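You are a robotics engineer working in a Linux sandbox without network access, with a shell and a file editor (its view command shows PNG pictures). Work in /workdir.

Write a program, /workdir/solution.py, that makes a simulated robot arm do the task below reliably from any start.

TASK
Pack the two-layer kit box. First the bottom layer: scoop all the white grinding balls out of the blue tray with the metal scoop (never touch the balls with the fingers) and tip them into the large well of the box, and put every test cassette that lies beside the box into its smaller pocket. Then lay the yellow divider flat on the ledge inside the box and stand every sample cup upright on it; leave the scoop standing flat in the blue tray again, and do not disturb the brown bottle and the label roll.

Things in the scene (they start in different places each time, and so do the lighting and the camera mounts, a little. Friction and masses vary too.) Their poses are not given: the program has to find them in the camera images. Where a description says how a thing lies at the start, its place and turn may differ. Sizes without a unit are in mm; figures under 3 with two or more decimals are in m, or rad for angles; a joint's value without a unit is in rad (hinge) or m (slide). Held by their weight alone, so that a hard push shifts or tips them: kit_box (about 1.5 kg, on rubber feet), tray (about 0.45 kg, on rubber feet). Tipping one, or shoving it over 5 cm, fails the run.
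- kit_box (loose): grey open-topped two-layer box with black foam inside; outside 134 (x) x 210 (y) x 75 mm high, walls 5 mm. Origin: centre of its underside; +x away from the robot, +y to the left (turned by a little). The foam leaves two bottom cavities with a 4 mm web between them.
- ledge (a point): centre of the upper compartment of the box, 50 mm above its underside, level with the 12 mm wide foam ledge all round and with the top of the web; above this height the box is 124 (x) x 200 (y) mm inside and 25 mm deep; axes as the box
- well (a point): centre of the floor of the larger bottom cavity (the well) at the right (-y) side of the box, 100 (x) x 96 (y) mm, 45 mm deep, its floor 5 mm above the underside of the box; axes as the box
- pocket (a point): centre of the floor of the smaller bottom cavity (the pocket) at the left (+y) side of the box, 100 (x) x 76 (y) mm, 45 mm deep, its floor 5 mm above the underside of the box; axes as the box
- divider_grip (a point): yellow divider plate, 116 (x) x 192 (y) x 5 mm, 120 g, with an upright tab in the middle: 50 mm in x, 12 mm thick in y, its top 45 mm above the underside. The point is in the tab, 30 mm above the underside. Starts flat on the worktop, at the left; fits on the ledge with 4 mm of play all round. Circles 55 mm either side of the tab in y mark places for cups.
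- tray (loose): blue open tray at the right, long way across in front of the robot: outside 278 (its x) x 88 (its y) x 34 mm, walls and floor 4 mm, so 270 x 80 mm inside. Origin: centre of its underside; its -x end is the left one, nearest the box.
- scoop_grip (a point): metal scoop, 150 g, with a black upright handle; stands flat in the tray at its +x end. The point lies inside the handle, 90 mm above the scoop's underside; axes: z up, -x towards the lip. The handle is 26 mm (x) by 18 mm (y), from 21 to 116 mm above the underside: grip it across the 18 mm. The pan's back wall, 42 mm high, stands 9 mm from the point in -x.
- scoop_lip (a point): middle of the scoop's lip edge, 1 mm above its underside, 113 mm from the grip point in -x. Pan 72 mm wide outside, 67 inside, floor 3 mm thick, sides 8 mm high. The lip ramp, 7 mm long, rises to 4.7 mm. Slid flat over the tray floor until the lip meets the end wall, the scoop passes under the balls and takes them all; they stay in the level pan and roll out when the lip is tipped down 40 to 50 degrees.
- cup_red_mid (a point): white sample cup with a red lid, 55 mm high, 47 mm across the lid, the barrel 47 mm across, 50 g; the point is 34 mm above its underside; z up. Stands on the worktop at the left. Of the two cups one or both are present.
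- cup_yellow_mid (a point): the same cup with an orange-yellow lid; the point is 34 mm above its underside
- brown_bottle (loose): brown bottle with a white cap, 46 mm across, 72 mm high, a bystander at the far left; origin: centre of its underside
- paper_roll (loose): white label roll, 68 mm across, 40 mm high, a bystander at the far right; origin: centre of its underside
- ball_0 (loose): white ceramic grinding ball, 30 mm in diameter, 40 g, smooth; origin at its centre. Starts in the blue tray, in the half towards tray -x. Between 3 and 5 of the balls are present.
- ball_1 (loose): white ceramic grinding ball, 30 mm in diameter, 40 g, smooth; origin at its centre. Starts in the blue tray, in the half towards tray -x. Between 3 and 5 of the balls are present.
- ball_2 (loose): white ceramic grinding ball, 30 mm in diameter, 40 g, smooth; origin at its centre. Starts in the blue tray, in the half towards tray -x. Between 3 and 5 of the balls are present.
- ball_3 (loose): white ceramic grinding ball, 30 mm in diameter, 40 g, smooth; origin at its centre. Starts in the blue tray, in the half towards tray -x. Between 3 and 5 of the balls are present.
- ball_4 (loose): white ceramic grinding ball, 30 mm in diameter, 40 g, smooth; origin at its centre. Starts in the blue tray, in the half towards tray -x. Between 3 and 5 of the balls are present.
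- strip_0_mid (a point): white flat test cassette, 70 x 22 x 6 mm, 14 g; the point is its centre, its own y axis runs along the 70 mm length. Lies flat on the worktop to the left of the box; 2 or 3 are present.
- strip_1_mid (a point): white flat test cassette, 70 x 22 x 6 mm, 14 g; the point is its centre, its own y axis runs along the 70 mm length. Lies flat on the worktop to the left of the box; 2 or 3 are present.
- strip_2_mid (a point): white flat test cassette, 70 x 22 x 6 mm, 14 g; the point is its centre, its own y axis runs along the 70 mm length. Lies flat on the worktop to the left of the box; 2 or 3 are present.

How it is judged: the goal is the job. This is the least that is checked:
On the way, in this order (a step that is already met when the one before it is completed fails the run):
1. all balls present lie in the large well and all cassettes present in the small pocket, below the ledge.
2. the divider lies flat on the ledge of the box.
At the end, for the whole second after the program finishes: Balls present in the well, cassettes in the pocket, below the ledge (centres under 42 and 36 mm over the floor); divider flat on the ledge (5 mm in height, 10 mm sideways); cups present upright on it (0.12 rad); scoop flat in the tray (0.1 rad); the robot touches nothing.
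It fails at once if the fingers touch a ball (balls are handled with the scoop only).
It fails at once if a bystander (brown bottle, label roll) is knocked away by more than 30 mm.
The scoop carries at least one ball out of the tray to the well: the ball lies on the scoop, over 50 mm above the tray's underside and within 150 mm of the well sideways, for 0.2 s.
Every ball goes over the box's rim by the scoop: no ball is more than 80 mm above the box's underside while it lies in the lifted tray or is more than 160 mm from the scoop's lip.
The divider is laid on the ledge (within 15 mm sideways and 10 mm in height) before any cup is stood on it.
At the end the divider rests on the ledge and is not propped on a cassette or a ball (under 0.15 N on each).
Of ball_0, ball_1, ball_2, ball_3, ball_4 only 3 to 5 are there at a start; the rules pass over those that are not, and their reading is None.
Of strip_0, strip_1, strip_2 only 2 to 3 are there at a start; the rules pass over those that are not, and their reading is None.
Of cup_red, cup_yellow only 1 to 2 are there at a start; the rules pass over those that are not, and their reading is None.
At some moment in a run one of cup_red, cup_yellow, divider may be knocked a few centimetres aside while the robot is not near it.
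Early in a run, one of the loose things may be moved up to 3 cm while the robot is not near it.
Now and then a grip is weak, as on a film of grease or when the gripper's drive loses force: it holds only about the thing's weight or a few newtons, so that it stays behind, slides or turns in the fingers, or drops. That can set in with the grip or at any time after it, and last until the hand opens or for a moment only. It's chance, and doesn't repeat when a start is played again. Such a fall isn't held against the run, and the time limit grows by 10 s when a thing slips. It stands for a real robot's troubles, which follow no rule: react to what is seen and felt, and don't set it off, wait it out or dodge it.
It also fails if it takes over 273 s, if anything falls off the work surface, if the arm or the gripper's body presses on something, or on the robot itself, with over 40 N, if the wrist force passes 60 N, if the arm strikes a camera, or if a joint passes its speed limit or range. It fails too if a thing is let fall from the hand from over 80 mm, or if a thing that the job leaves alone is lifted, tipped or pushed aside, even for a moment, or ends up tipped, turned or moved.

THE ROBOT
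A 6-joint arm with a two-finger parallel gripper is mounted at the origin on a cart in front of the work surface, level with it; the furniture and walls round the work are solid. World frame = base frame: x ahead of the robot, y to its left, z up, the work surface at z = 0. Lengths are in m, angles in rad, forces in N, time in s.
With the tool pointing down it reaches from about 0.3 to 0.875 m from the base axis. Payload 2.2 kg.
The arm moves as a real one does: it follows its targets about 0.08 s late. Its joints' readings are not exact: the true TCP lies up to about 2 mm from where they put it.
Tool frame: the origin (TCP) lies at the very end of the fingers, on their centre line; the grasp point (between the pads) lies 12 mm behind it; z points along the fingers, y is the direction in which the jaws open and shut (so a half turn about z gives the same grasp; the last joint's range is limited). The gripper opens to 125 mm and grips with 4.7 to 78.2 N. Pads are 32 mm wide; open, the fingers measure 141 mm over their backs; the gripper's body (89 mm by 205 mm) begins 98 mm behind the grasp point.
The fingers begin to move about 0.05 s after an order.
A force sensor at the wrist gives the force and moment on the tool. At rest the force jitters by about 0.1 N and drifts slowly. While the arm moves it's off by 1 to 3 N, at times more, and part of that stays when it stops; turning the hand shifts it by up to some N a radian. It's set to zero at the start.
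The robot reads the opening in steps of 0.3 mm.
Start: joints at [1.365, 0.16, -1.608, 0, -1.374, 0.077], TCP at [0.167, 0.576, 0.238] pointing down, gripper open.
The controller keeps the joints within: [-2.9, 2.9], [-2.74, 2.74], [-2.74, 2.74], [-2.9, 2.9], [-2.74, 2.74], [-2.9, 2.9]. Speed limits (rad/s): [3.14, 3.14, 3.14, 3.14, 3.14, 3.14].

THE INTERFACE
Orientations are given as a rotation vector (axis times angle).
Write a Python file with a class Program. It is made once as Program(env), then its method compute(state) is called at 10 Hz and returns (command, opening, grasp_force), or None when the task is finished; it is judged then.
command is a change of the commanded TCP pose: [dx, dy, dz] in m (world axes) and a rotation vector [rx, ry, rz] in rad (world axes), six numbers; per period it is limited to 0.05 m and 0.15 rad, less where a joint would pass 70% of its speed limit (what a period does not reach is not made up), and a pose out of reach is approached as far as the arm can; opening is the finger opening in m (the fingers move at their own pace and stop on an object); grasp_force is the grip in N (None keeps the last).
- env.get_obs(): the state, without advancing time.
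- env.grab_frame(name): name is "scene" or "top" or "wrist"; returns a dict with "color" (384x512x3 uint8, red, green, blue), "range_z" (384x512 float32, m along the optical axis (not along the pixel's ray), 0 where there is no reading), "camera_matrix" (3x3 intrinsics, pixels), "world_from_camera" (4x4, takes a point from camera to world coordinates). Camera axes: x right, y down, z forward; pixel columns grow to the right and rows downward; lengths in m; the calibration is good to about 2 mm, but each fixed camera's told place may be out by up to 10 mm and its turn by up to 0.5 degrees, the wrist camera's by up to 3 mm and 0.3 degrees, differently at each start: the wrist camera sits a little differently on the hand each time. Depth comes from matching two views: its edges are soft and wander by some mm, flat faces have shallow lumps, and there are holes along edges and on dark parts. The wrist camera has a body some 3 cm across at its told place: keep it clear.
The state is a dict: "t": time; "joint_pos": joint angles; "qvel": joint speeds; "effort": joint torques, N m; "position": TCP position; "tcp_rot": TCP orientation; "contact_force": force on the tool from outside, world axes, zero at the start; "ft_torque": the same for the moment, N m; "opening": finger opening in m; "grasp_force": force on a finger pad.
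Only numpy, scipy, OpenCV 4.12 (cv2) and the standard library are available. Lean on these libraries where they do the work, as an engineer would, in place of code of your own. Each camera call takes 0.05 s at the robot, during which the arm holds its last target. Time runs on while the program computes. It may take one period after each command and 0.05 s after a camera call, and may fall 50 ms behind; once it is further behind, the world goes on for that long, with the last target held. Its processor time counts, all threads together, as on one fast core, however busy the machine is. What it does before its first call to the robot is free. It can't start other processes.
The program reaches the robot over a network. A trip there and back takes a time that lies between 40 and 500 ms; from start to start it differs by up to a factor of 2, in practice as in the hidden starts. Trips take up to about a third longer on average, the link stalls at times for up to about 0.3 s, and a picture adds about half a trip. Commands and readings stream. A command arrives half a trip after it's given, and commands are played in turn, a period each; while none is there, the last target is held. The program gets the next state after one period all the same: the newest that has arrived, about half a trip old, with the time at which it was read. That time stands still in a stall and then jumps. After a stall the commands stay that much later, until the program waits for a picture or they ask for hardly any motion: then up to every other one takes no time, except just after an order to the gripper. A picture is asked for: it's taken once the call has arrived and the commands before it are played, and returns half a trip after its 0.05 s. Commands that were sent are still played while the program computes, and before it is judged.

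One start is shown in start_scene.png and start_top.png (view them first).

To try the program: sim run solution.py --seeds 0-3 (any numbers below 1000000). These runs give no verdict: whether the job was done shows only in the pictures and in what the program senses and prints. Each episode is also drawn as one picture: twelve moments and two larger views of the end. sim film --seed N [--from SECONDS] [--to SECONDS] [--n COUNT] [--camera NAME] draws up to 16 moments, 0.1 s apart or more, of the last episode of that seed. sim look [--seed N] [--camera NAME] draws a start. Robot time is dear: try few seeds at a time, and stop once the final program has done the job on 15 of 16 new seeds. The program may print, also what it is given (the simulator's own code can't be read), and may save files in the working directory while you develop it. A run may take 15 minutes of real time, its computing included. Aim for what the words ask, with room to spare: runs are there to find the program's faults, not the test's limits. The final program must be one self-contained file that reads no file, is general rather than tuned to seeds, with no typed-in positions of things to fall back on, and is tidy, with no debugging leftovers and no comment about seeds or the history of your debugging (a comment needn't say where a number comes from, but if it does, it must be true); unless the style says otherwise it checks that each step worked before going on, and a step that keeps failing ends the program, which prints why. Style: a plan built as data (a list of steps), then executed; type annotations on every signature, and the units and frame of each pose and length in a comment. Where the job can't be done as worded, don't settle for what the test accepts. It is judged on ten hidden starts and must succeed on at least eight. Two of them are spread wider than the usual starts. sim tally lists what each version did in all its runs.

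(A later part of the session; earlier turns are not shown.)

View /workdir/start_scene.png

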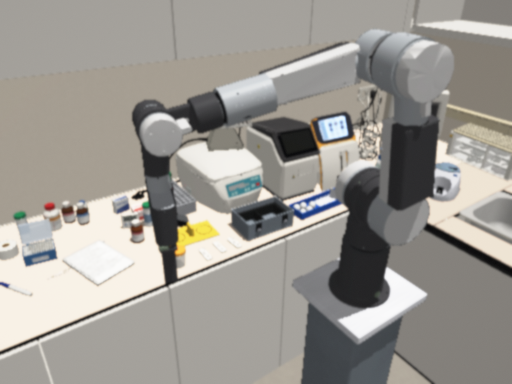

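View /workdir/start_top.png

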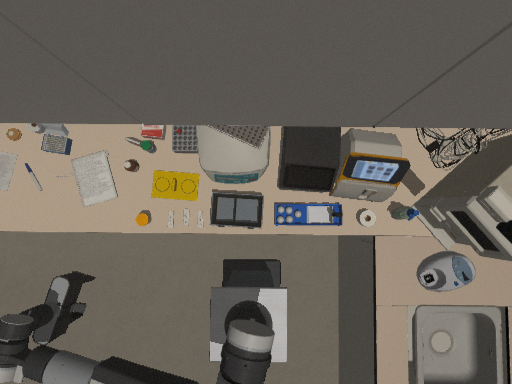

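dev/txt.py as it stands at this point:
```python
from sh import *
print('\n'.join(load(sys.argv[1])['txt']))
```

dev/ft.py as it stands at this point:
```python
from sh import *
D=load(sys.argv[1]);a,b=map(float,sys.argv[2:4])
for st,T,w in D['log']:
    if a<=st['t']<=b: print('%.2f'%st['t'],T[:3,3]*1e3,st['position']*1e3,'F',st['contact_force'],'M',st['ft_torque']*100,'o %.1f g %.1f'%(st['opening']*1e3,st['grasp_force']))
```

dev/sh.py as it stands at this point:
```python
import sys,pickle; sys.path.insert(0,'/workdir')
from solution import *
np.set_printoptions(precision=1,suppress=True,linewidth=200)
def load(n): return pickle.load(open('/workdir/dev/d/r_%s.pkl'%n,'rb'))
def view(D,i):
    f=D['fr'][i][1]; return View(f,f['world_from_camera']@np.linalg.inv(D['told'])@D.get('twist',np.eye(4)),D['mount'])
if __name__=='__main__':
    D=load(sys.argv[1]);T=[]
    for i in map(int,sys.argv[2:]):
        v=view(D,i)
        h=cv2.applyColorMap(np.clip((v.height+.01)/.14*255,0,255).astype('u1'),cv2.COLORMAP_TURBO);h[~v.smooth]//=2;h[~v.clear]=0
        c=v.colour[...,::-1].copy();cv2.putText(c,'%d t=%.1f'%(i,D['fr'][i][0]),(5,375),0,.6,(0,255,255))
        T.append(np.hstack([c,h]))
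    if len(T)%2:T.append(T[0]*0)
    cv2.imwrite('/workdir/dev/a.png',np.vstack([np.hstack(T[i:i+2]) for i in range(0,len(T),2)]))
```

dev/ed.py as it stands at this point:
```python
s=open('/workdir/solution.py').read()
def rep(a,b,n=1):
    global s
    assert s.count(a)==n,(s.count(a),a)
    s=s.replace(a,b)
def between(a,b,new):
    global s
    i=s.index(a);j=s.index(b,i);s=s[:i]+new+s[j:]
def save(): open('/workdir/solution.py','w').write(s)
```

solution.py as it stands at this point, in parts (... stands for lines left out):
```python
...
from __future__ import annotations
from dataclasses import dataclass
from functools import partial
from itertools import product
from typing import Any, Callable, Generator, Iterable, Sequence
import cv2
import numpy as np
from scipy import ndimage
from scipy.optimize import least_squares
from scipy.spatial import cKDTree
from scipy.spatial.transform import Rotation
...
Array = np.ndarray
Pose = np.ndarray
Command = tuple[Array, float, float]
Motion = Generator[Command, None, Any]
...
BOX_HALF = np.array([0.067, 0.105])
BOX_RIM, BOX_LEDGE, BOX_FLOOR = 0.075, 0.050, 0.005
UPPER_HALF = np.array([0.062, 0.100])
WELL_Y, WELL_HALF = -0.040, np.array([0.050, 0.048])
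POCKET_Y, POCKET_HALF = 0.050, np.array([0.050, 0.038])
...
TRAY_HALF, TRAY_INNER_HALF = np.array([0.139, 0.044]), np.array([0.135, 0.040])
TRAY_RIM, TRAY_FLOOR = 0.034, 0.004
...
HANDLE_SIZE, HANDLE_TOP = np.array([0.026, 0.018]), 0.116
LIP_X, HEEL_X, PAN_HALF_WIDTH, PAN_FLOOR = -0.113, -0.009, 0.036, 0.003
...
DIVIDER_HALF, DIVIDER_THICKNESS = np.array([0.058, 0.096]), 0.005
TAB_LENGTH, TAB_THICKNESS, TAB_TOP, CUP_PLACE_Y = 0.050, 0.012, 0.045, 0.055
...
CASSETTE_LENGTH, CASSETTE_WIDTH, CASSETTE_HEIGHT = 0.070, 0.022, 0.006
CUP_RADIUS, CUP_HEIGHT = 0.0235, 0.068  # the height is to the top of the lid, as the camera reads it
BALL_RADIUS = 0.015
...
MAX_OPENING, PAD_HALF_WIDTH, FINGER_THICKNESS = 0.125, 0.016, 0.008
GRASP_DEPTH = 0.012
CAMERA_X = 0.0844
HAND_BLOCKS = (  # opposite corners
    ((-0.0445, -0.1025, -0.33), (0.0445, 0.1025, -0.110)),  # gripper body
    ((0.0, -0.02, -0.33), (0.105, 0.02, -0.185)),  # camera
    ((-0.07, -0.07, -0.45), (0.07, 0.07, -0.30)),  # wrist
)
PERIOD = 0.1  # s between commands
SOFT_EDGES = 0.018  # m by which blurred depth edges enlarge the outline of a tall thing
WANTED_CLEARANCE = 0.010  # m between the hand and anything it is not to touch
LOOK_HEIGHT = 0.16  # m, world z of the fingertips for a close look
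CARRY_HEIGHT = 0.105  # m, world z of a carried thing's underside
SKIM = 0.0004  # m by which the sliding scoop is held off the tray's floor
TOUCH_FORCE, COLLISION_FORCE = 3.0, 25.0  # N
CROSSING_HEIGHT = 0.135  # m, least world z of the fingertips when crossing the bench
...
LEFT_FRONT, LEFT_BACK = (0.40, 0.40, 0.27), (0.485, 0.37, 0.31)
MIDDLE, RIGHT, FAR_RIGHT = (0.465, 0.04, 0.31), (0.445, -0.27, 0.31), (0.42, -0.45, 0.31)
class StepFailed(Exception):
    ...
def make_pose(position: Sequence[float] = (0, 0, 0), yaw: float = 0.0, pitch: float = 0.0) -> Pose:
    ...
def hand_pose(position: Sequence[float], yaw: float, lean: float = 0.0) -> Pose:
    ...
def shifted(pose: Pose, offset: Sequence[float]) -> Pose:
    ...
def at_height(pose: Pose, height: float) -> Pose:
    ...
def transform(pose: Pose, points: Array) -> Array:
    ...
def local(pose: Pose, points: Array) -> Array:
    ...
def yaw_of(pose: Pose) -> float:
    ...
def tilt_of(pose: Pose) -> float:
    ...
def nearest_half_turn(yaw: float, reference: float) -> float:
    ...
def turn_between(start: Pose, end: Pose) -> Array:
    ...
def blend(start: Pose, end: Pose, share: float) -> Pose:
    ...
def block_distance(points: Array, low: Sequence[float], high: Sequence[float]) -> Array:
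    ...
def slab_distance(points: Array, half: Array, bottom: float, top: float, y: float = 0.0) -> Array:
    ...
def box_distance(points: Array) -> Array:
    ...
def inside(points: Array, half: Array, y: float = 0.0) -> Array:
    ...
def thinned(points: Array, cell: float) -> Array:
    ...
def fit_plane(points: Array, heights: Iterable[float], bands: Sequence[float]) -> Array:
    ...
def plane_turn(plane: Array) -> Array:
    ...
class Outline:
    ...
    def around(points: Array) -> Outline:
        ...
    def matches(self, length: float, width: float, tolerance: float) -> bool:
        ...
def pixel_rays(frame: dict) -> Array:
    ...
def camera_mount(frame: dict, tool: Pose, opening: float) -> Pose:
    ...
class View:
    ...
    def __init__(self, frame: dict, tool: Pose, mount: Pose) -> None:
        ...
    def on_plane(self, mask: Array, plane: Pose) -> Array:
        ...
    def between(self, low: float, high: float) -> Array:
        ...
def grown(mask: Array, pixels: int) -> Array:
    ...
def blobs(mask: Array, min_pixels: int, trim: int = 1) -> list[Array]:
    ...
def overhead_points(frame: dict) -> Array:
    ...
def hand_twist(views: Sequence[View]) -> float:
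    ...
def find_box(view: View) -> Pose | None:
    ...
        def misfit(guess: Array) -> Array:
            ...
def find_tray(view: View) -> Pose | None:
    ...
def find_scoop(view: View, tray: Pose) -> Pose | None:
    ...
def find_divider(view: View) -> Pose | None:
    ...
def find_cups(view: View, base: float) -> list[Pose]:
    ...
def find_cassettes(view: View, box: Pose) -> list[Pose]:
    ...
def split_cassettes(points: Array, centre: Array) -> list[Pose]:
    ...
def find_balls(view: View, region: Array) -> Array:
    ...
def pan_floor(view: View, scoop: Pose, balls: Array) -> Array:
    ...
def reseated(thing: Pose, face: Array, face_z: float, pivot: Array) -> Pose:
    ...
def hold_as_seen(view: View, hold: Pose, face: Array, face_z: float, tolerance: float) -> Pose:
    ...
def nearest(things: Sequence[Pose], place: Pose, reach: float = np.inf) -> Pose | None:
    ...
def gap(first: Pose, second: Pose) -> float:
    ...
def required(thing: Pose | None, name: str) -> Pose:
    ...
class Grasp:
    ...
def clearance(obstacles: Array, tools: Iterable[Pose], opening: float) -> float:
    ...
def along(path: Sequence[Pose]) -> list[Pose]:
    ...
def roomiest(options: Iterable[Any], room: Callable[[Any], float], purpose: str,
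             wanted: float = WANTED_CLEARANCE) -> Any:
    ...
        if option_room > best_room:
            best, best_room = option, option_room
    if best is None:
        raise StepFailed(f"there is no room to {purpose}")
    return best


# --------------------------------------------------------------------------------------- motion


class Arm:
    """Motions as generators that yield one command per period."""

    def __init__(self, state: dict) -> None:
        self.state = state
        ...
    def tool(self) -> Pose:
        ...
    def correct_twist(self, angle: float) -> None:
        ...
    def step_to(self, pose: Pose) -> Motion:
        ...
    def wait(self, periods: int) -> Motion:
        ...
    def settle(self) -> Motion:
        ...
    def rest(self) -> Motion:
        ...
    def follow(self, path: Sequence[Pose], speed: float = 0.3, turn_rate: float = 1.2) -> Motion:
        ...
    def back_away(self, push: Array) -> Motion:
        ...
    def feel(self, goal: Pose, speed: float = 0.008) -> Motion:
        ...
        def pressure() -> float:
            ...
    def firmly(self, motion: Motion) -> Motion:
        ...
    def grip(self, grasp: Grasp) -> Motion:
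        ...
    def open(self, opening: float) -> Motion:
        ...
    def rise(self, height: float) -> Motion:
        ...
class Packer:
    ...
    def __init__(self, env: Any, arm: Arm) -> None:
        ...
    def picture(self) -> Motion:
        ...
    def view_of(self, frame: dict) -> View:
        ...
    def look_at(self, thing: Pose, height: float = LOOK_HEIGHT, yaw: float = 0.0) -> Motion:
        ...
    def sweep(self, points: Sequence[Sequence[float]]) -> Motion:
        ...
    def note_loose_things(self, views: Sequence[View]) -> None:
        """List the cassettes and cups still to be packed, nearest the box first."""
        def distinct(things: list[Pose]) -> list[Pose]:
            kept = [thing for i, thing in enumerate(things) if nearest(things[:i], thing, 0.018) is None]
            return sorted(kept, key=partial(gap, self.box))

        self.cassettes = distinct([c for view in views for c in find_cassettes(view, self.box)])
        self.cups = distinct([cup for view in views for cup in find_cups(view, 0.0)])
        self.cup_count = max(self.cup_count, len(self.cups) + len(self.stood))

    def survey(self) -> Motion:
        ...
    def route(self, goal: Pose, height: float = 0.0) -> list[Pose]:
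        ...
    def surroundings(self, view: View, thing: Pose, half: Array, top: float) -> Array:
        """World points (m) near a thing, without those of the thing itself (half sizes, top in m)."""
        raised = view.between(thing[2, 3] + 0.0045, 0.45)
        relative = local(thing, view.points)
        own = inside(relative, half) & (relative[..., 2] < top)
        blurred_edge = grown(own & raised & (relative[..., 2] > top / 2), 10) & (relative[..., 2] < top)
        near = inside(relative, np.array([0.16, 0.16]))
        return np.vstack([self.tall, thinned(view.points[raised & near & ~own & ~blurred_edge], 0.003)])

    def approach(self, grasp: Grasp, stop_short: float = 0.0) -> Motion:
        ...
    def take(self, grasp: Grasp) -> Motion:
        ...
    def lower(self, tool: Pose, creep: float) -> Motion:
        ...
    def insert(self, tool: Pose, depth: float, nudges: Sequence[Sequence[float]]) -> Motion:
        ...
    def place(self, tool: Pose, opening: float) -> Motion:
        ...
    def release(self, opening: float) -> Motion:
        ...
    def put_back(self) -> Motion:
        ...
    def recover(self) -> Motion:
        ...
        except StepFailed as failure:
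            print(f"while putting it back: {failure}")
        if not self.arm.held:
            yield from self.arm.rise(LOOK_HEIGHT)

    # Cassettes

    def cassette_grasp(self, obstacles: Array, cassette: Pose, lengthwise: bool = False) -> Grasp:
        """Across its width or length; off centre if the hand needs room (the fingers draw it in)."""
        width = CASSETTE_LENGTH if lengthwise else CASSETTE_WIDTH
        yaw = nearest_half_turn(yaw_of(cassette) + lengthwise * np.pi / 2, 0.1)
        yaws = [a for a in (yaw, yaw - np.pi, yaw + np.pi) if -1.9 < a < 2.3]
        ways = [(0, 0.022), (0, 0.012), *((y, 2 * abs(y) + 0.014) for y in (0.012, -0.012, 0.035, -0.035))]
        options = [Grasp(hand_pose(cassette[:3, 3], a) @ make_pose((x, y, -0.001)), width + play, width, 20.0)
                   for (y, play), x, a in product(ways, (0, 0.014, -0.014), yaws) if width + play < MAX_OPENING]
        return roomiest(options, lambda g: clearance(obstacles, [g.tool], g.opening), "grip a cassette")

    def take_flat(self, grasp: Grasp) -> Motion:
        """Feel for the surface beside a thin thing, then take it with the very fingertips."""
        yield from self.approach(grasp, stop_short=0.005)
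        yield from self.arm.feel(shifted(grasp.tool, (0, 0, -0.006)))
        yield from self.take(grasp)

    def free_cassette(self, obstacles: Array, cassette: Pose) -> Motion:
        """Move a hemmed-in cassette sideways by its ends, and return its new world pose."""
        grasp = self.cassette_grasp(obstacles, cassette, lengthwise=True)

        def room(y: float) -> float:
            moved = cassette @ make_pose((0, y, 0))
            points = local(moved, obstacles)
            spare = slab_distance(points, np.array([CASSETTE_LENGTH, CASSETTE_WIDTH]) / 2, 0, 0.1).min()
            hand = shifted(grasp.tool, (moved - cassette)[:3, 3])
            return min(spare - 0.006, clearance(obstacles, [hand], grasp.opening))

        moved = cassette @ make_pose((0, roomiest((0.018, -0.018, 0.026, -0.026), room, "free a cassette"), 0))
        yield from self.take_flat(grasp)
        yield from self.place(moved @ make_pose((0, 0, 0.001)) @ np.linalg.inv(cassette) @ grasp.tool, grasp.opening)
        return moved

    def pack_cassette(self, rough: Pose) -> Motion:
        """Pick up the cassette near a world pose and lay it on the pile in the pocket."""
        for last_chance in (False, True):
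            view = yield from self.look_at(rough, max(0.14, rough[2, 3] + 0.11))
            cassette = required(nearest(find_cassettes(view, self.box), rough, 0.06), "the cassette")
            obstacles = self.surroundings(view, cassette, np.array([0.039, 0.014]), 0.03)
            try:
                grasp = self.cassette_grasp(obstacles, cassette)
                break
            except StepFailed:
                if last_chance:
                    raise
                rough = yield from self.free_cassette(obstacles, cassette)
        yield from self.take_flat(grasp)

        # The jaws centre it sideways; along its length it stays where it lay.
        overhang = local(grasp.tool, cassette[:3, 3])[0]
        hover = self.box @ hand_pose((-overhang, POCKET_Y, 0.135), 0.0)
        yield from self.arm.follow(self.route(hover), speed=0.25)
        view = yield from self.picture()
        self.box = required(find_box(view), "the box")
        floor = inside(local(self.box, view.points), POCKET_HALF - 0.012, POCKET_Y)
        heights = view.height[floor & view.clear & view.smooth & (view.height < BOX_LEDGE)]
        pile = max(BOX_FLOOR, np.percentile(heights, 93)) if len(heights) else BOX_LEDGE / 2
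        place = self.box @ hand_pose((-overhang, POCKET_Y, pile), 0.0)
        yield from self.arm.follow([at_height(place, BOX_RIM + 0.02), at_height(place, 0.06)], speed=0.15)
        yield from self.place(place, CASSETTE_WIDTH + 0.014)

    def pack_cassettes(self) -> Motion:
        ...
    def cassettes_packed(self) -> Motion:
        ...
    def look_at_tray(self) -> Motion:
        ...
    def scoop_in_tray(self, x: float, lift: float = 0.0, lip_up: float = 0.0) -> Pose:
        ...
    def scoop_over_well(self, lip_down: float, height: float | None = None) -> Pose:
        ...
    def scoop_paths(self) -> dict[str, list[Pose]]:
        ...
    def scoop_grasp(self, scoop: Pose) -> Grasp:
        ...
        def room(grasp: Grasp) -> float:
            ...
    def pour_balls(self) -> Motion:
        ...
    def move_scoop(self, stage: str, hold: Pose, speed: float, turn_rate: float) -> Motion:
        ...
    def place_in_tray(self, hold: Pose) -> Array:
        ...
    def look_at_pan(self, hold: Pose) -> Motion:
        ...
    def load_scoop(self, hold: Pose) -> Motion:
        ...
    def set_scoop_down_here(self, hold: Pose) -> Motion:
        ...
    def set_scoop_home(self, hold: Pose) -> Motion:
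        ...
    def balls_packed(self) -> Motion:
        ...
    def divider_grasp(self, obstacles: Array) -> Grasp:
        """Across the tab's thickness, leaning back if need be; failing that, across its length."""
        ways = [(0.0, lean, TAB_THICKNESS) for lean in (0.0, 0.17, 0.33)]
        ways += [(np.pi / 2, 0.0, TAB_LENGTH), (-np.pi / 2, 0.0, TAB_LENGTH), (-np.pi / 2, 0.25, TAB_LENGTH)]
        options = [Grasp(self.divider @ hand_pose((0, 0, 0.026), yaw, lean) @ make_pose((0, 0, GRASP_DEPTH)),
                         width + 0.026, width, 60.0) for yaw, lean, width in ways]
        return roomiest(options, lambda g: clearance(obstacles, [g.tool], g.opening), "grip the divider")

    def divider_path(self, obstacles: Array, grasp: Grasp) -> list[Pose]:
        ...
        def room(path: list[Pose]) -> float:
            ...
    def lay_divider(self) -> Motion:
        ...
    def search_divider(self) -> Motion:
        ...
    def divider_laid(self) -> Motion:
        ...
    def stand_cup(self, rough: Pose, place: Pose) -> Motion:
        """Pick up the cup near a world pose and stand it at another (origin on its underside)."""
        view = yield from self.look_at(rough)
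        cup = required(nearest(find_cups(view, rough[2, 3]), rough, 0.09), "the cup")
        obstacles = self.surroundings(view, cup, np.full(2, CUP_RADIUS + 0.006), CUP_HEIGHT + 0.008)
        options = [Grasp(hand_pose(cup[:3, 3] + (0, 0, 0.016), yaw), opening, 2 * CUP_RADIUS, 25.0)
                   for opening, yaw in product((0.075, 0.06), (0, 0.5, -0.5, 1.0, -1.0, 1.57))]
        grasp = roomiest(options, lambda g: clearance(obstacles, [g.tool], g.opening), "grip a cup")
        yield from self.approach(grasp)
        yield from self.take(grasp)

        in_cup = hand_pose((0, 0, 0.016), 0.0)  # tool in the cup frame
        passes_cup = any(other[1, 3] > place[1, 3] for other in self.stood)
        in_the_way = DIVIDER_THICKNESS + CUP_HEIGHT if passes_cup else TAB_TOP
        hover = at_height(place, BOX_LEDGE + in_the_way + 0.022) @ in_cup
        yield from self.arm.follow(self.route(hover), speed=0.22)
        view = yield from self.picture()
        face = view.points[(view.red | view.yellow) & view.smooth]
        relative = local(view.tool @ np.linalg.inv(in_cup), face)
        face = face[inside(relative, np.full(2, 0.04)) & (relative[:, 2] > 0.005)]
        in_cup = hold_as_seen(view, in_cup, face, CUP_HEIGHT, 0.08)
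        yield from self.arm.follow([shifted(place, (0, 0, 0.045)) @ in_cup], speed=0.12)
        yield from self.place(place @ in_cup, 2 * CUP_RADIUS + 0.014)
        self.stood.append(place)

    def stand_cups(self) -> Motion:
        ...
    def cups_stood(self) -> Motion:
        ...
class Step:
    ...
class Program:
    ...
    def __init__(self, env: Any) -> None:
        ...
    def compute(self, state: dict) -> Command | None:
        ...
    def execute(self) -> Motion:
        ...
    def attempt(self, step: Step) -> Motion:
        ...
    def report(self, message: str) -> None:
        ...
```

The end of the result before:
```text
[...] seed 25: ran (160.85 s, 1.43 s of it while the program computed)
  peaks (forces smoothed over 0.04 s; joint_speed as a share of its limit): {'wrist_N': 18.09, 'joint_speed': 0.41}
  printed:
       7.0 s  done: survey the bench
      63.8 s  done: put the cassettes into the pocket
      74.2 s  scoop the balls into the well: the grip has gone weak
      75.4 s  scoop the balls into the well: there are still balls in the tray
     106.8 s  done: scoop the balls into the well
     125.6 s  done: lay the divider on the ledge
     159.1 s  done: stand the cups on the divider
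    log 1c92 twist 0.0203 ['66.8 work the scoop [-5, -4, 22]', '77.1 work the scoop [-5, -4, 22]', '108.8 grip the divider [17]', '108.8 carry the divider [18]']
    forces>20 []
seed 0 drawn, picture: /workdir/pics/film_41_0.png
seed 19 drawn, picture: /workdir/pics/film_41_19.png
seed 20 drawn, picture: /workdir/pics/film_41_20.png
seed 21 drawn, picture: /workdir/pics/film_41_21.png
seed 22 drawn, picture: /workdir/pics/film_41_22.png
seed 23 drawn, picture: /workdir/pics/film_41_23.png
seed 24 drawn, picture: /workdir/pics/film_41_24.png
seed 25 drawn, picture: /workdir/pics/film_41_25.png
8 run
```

```bash
cd /workdir; python3 dev/txt.py 9c57 | head -22;python3 dev/txt.py da61 | grep -E 'find_cass|put the'|head; python3 dev/ft.py 1c92 69.8 72 | awk 'NR%2'; python3 dev/sh.py 9c57 0 1 2 5
```

View /workdir/dev/a.png

```text
1.6 pic 0
2.6 pic 1
4.2 pic 2
5.8 pic 3
6.9 pic 4
6.9 find_box (454.0 4.6 0.0 y0.6 t0.0) 
6.9 find_tray (462.3 -344.9 0.0 y-93.2 t0.0) 
6.9 find_divider (549.4 327.4 0.1 y8.3 t0.1) 
6.9 find_cassettes ['(562.8 160.2 0.0 y76.4 t0.0)', '(436.9 198.6 0.0 y-168.2 t0.0)', '(425.6 289.4 0.0 y145.7 t0.0)'] 
6.9 find_cassettes ['(562.4 161.8 0.0 y78.2 t0.0)', '(426.8 286.5 0.0 y144.2 t0.0)', '(443.8 200.8 0.0 y-173.6 t0.0)'] 
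6.9 find_cassettes ['(562.4 160.8 0.0 y76.9 t0.0)', '(427.0 287.2 0.0 y144.2 t0.0)', '(437.9 200.3 0.0 y-167.8 t0.0)'] 
6.9 find_cups ['(472.3 466.5 1.1 y0.0 t0.0)', '(451.9 545.3 0.8 y0.0 t0.0)'] 
6.9 find_cups ['(472.9 467.5 0.9 y0.0 t0.0)', '(451.4 546.9 0.8 y0.0 t0.0)'] 
6.9 find_cups [] 
done: survey the bench
11.0 pic 5
11.0 find_cassettes ['(562.6 161.3 0.0 y79.0 t0.0)', '(438.0 199.6 0.0 y-169.9 t0.0)'] 
11.0 grip a cassette [-43, -43, -42, -44, -44, -42, -43, -43, -42, -44, -44, -42, -44, -36, -44, -39, -44, -36, -36, -44, -36, -44, -39, -44, -44, -23, -44, -25, -44, -20, -23, -44, -20, -44, -25, -44]
11.0 grip a cassette [-9, -19, -5, -9, -19, -5, -9, -19, -5, -9, -19, -4]
put the cassettes into the pocket: there is no room to grip a cassette
13.1 pic 6
14.1 pic 7
7.2 find_cassettes ['(516.5 184.8 0.0 y174.5 t0.0)', '(439.3 250.4 0.0 y59.0 t0.0)'] 
7.2 find_cassettes ['(517.6 184.1 0.0 y175.4 t0.0)', '(436.5 248.3 0.0 y59.6 t0.0)'] 
7.2 find_cassettes ['(515.0 183.9 0.0 y177.0 t0.0)', '(418.9 236.7 0.0 y58.4 t0.0)'] 
11.0 find_cassettes ['(517.1 184.7 0.0 y174.3 t0.0)', '(419.5 239.0 0.0 y59.1 t0.0)'] 
27.2 find_cassettes ['(420.0 239.7 0.0 y59.3 t0.0)'] 
43.0 find_cassettes [] 
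put the cassettes into the pocket: the cassette is not in sight
48.0 find_cassettes [] 
48.0 find_cassettes [] 
48.0 find_cassettes [] 
69.89 [ 449.7 -400.7   80. ] [ 449.9 -400.2   78.5] F [ 0.1  0.8 -1.3] M [-11.5  -2.3   0.4] o 26.1 g 18.5
70.09 [ 449.7 -400.7   80. ] [ 450.1 -400.3   79.8] F [ 0.2  0.7 -1.3] M [-10.5   0.2   0.5] o 26.1 g 18.5
70.29 [ 449.7 -400.7   79.2] [ 450.  -400.2   79.8] F [ 0.4  0.8 -1.3] M [-10.4  -0.5  -0.5] o 26.1 g 18.5
70.49 [ 449.7 -400.7   77.8] [ 450.  -400.2   79.8] F [ 0.3  0.8 -1.5] M [-10.1  -0.2   1.1] o 26.1 g 18.5
70.67 [ 449.7 -400.7   76.2] [ 450.3 -400.4   79.2] F [ 0.3  0.6 -1.4] M [-11.   -1.8  -0.3] o 26.1 g 18.5
70.68 [ 449.7 -400.7   75.5] [ 450.3 -400.5   79.2] F [ 0.3  0.9 -1.4] M [-10.7  -1.4  -0.2] o 26.1 g 18.5
71.08 [ 449.7 -400.7   74. ] [ 450.7 -400.8   77. ] F [ 0.3  1.3 -1.3] M [-10.4  -2.3  -0.2] o 26.1 g 18.5
71.29 [ 449.7 -400.7   72.5] [ 449.9 -400.6   74.7] F [ 0.3  0.9 -1.4] M [-9.6  0.1  0. ] o 26.1 g 18.5
71.49 [ 449.7 -400.7   71. ] [ 449.9 -400.6   73.2] F [ 0.5  0.9 -1.1] M [-11.    0.7  -0.6] o 26.1 g 18.5
71.69 [ 449.7 -400.7   71. ] [ 449.9 -400.6   71.7] F [ 0.1  0.9 -1.1] M [-10.7   0.1   0.3] o 26.1 g 18.5
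71.88 [ 449.7 -400.7   72.3] [ 450.1 -400.7   71.4] F [0.  1.5 1.9] M [8.3 9.2 0.4] o 26.1 g 18.5
```

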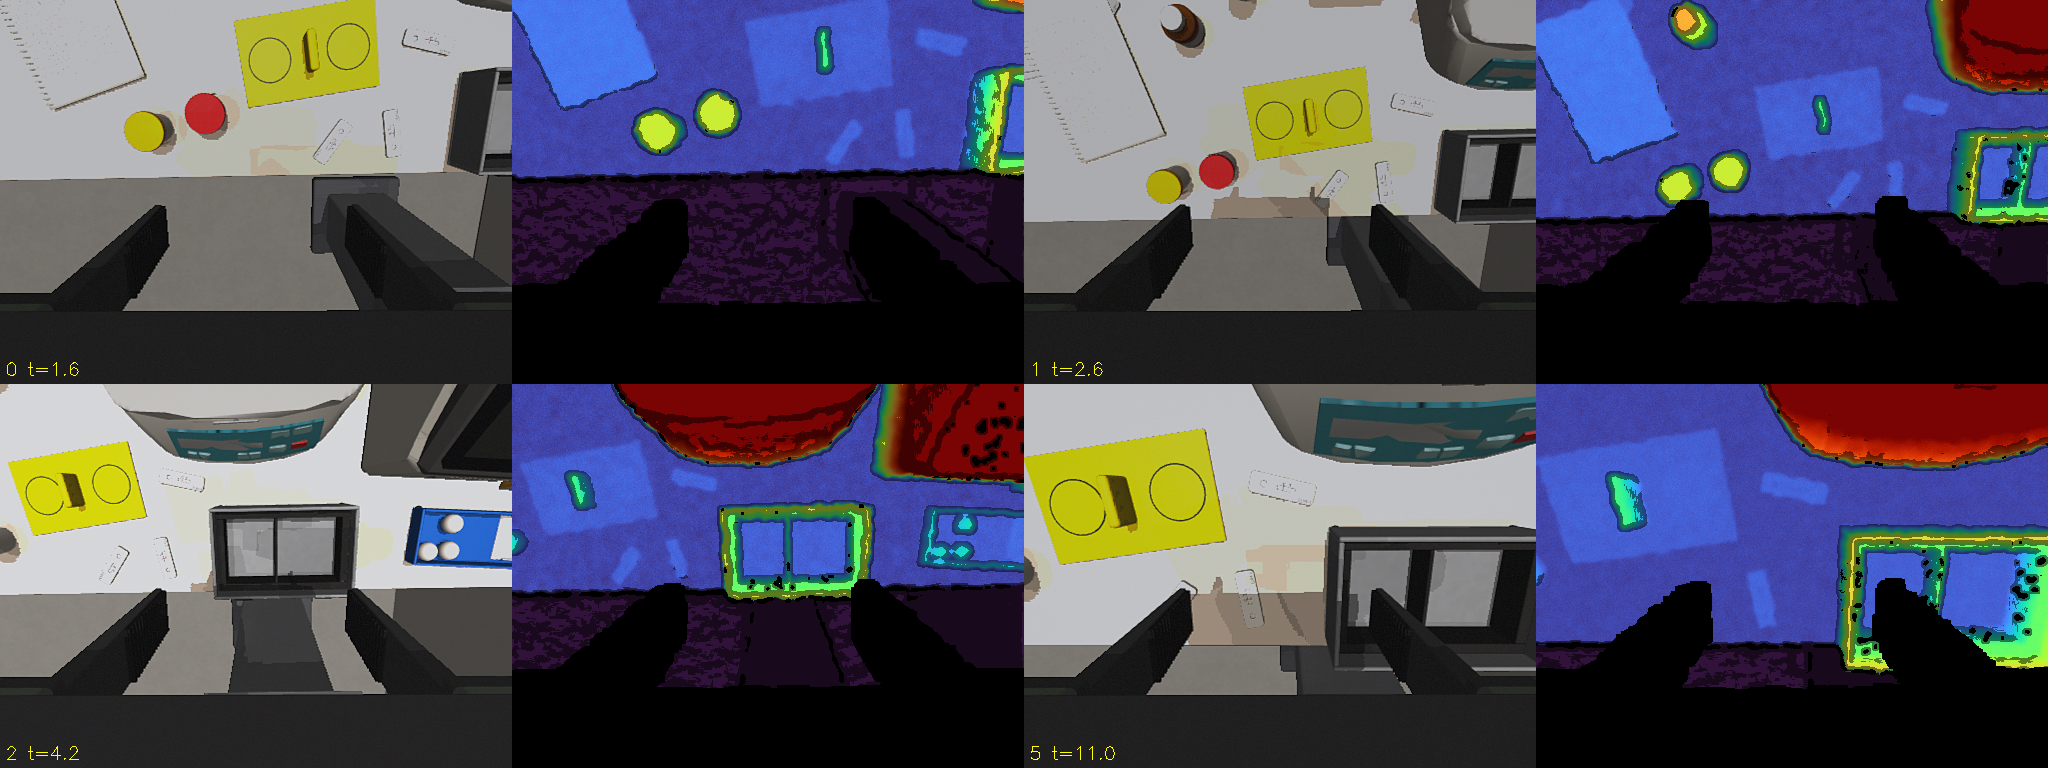

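```bash
cd /workdir/dev; python3 - <<'E'
from ed import *
between("    def cassette_grasp","    def take_flat","")
rep('''# --------------------------------------------------------------------------------------- motion
''','''def roomiest_grasp(options: Iterable[Grasp], obstacles: Array, name: str) -> Grasp:
    """The first grasp that keeps the hand well clear of the obstacle points, or the best."""
    return roomiest(options, lambda grasp: clearance(obstacles, [grasp.tool], grasp.opening), f"grip {name}")


def cassette_grasps(cassette: Pose, width: float, lean: float = 0.0) -> list[Grasp]:
    """Grasps across a cassette's width or length (m), the centred ones first.

    The lowest corner of the fingers is 1 mm off the surface. Where the hand is off centre along
    the jaws, the fingers draw the cassette in as they close.
    """
    yaw = nearest_half_turn(yaw_of(cassette) + (np.pi / 2 if width == CASSETTE_LENGTH else 0), 0.1)
    yaws = [a for a in (yaw, yaw - np.pi, yaw + np.pi) if -1.9 < a < 2.3]  # within the last joint's range
    draws = [(0, 0.022), (0, 0.012), *((y, 2 * abs(y) + 0.014) for y in (0.012, -0.012, 0.035, -0.035))]
    slides = [0.009 * np.sign(lean)] if lean else [0, 0.013, -0.013]
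    height = 0.001 + PAD_HALF_WIDTH * abs(np.sin(lean))
    return [Grasp(make_pose(cassette[:3, 3], a) @ hand_pose((x, y, height), 0.0, lean), width + play, width, 20.0)
            for (y, play), x, a in product(draws, slides, yaws) if width + play < MAX_OPENING]


# --------------------------------------------------------------------------------------- motion
''')
between("    def free_cassette","    def pack_cassette(",'''    def free_cassette(self, obstacles: Array, cassette: Pose) -> Motion:
        """Move a hemmed-in cassette to the nearest place with room; return its new world pose."""
        ways = product((0.0, 0.25, 0.4, -0.25), (CASSETTE_LENGTH, CASSETTE_WIDTH))
        options = [grasp for lean, width in ways for grasp in cassette_grasps(cassette, width, lean)]
        grasp = roomiest_grasp([g for g in options if g.opening < g.width + 0.04], obstacles, "a cassette")
        lifted = shifted(grasp.tool, (0, 0, 0.012))
        half = np.array([CASSETTE_LENGTH, CASSETTE_WIDTH]) / 2

        def room(offset: Array) -> float:
            moved = shifted(cassette, offset)
            next_grasp = cassette_grasps(moved, CASSETTE_WIDTH)[0]
            way = along([lifted, shifted(lifted, offset), shifted(grasp.tool, offset)])[1:]
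            return min(slab_distance(local(moved, obstacles), half, 0, 0.1).min() + 0.004,
                       clearance(obstacles, [next_grasp.tool], next_grasp.opening),
                       clearance(obstacles, way, grasp.opening) + 0.004)

        # The box's centre line is safely inside the edge of the bench.
        least_x = min(0.0, self.box[0, 3] - cassette[0, 3])
        steps = np.arange(-0.09, 0.091, 0.015)
        offsets = sorted((np.array([x, y, 0]) for x, y in product(steps, steps) if least_x - 1e-6 <= x < 0.04),
                         key=np.linalg.norm)
        offset = roomiest(offsets, room, "free a cassette")
        yield from self.take_flat(grasp)
        yield from self.arm.follow([lifted, shifted(lifted, offset)], speed=0.07)
        yield from self.place(shifted(grasp.tool, offset), grasp.opening)
        return shifted(cassette, offset)

''')
rep("grasp = self.cassette_grasp(obstacles, cassette)",'grasp = roomiest_grasp(cassette_grasps(cassette, CASSETTE_WIDTH), obstacles, "a cassette")')
rep('roomiest(options, lambda g: clearance(obstacles, [g.tool], g.opening), "grip the divider")','roomiest_grasp(options, obstacles, "the divider")')
rep('roomiest(options, lambda g: clearance(obstacles, [g.tool], g.opening), "grip a cup")','roomiest_grasp(options, obstacles, "a cup")')
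rep("nearest the box first","those nearest the bench's edge first")
rep("return sorted(kept, key=partial(gap, self.box))","return sorted(kept, key=lambda thing: thing[0, 3])")
rep("near = inside(relative, np.array([0.16, 0.16]))","near = inside(relative, np.array([0.2, 0.2]))")
save()
E
cd ..; sim run dev/dbg.py --seeds 24,26-32
```

```text
seed 24: ran (186.67 s, 5.98 s of it while the program computed)
  peaks (forces smoothed over 0.04 s; joint_speed as a share of its limit): {'wrist_N': 15.79, 'joint_speed': 0.41}
  printed:
       6.9 s  done: survey the bench
      54.9 s  put the cassettes into the pocket: the grip has gone weak
      59.8 s  put the cassettes into the pocket: a cassette still lies outside the pocket
      97.5 s  done: put the cassettes into the pocket
     131.7 s  done: scoop the balls into the well
     150.1 s  done: lay the divider on the ledge
     184.9 s  done: stand the cups on the divider
    log e6e6 twist 0.0193 ['100.8 work the scoop [-19, -17, 12]', '133.5 grip the divider [50]', '133.5 carry the divider [17]']
    forces>20 []
    weak force 22 [50.8, 89.7]
seed 26: ran (138.33 s, 1.58 s of it while the program computed)
  peaks (forces smoothed over 0.04 s; joint_speed as a share of its limit): {'wrist_N': 12.75, 'joint_speed': 0.43}
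  printed:
       7.0 s  done: survey the bench
      64.0 s  done: put the cassettes into the pocket
      97.9 s  done: scoop the balls into the well
     118.0 s  done: lay the divider on the ledge
     136.6 s  done: stand the cups on the divider
    log 02c5 twist 0.0152 ['67.1 work the scoop [-21, -17, 9, 38]', '99.6 grip the divider [48]', '99.6 carry the divider [1, 20]']
    forces>20 []
seed 27: ran (147.74 s, 1.72 s of it while the program computed)
  peaks (forces smoothed over 0.04 s; joint_speed as a share of its limit): {'wrist_N': 18.42, 'joint_speed': 0.44}
  printed:
       7.1 s  done: survey the bench
      21.7 s  put the cassettes into the pocket: the grip has gone weak
      26.9 s  put the cassettes into the pocket: a cassette still lies outside the pocket
      64.3 s  done: put the cassettes into the pocket
      76.9 s  scoop the balls into the well: the grip has gone weak
      77.8 s  scoop the balls into the well: there are still balls in the tray
     107.2 s  done: scoop the balls into the well
     126.4 s  done: lay the divider on the ledge
     146.0 s  done: stand the cups on the divider
    log 4cf7 twist 0.0167 ['67.2 work the scoop [-13, -13, 15]', '79.3 work the scoop [-13, -12, 15]', '108.9 grip the divider [50]', '108.9 carry the divider [29]']
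    forces>20 []
    weak force 22 [17.6, 72.8]
seed 28: ran (147.65 s, 1.68 s of it while the program computed)
  peaks (forces smoothed over 0.04 s; joint_speed as a share of its limit): {'wrist_N': 20.89, 'joint_speed': 0.43}
  printed:
       7.0 s  done: survey the bench
      38.4 s  put the cassettes into the pocket: the grip has gone weak
      42.4 s  put the cassettes into the pocket: a cassette still lies outside the pocket
      62.7 s  done: put the cassettes into the pocket
      95.7 s  done: scoop the balls into the well
     113.6 s  done: lay the divider on the ledge
     145.9 s  done: stand the cups on the divider
    log 0194 twist 0.0149 ['65.6 work the scoop [-22, -19, 7, 36]', '97.3 grip the divider [27]', '97.3 carry the divider [28]']
    forces>20 [(124.6, 22)]
    weak force 1 [33.7]
seed 29: ran (122.8 s, 1.24 s of it while the program computed)
  peaks (forces smoothed over 0.04 s; joint_speed as a share of its limit): {'wrist_N': 18.49, 'joint_speed': 0.51}
  printed:
       7.1 s  done: survey the bench
      49.1 s  done: put the cassettes into the pocket
      82.3 s  done: scoop the balls into the well
     101.3 s  done: lay the divider on the ledge
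     121.1 s  done: stand the cups on the divider
    log c00b twist 0.0236 ['52.1 work the scoop [4, 4, 28]', '84.2 grip the divider [50]', '84.2 carry the divider [22]']
    forces>20 [(15.3, 21)]
seed 30: ran (134.64 s, 1.47 s of it while the program computed)
  peaks (forces smoothed over 0.04 s; joint_speed as a share of its limit): {'wrist_N': 21.3, 'joint_speed': 0.54}
  printed:
       7.2 s  done: survey the bench
      48.1 s  done: put the cassettes into the pocket
      81.4 s  done: scoop the balls into the well
      99.6 s  done: lay the divider on the ledge
     132.8 s  done: stand the cups on the divider
    log e3d6 twist 0.0188 ['51.1 work the scoop [-22, -19, 5, 35]', '83.1 grip the divider [15]', '83.1 carry the divider [15]']
    forces>20 [(32.4, 21)]
seed 31: ran (135.74 s, 1.68 s of it while the program computed)
  peaks (forces smoothed over 0.04 s; joint_speed as a share of its limit): {'wrist_N': 15.47, 'joint_speed': 0.41}
  printed:
       7.2 s  done: survey the bench
      51.0 s  done: put the cassettes into the pocket
      61.8 s  scoop the balls into the well: the grip has gone weak
      62.8 s  scoop the balls into the well: there are still balls in the tray
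      95.8 s  done: scoop the balls into the well
     114.9 s  done: lay the divider on the ledge
     134.0 s  done: stand the cups on the divider
    log 1437 twist 0.0152 ['54.4 work the scoop [-30, -26, 1, 28]', '64.8 work the scoop [-30, -26, 1, 28]', '97.8 grip the divider [14]', '97.8 carry the divider [14]']
    forces>20 []
seed 32: ran (139.41 s, 1.37 s of it while the program computed)
  peaks (forces smoothed over 0.04 s; joint_speed as a share of its limit): {'wrist_N': 19.88, 'joint_speed': 0.41}
  printed:
       7.3 s  done: survey the bench
      65.1 s  done: put the cassettes into the pocket
      98.9 s  done: scoop the balls into the well
     117.6 s  done: lay the divider on the ledge
     137.7 s  done: stand the cups on the divider
    log 851b twist 0.0141 ['68.2 work the scoop [-13, -13, 15]', '100.8 grip the divider [50]', '100.8 carry the divider [39]']
    forces>20 [(48.1, 21)]
seed 24 drawn, picture: /workdir/pics/film_49_24.png
seed 26 drawn, picture: /workdir/pics/film_49_26.png
seed 27 drawn, picture: /workdir/pics/film_49_27.png
seed 28 drawn, picture: /workdir/pics/film_49_28.png
seed 29 drawn, picture: /workdir/pics/film_49_29.png
seed 30 drawn, picture: /workdir/pics/film_49_30.png
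seed 31 drawn, picture: /workdir/pics/film_49_31.png
seed 32 drawn, picture: /workdir/pics/film_49_32.png
8 run
```

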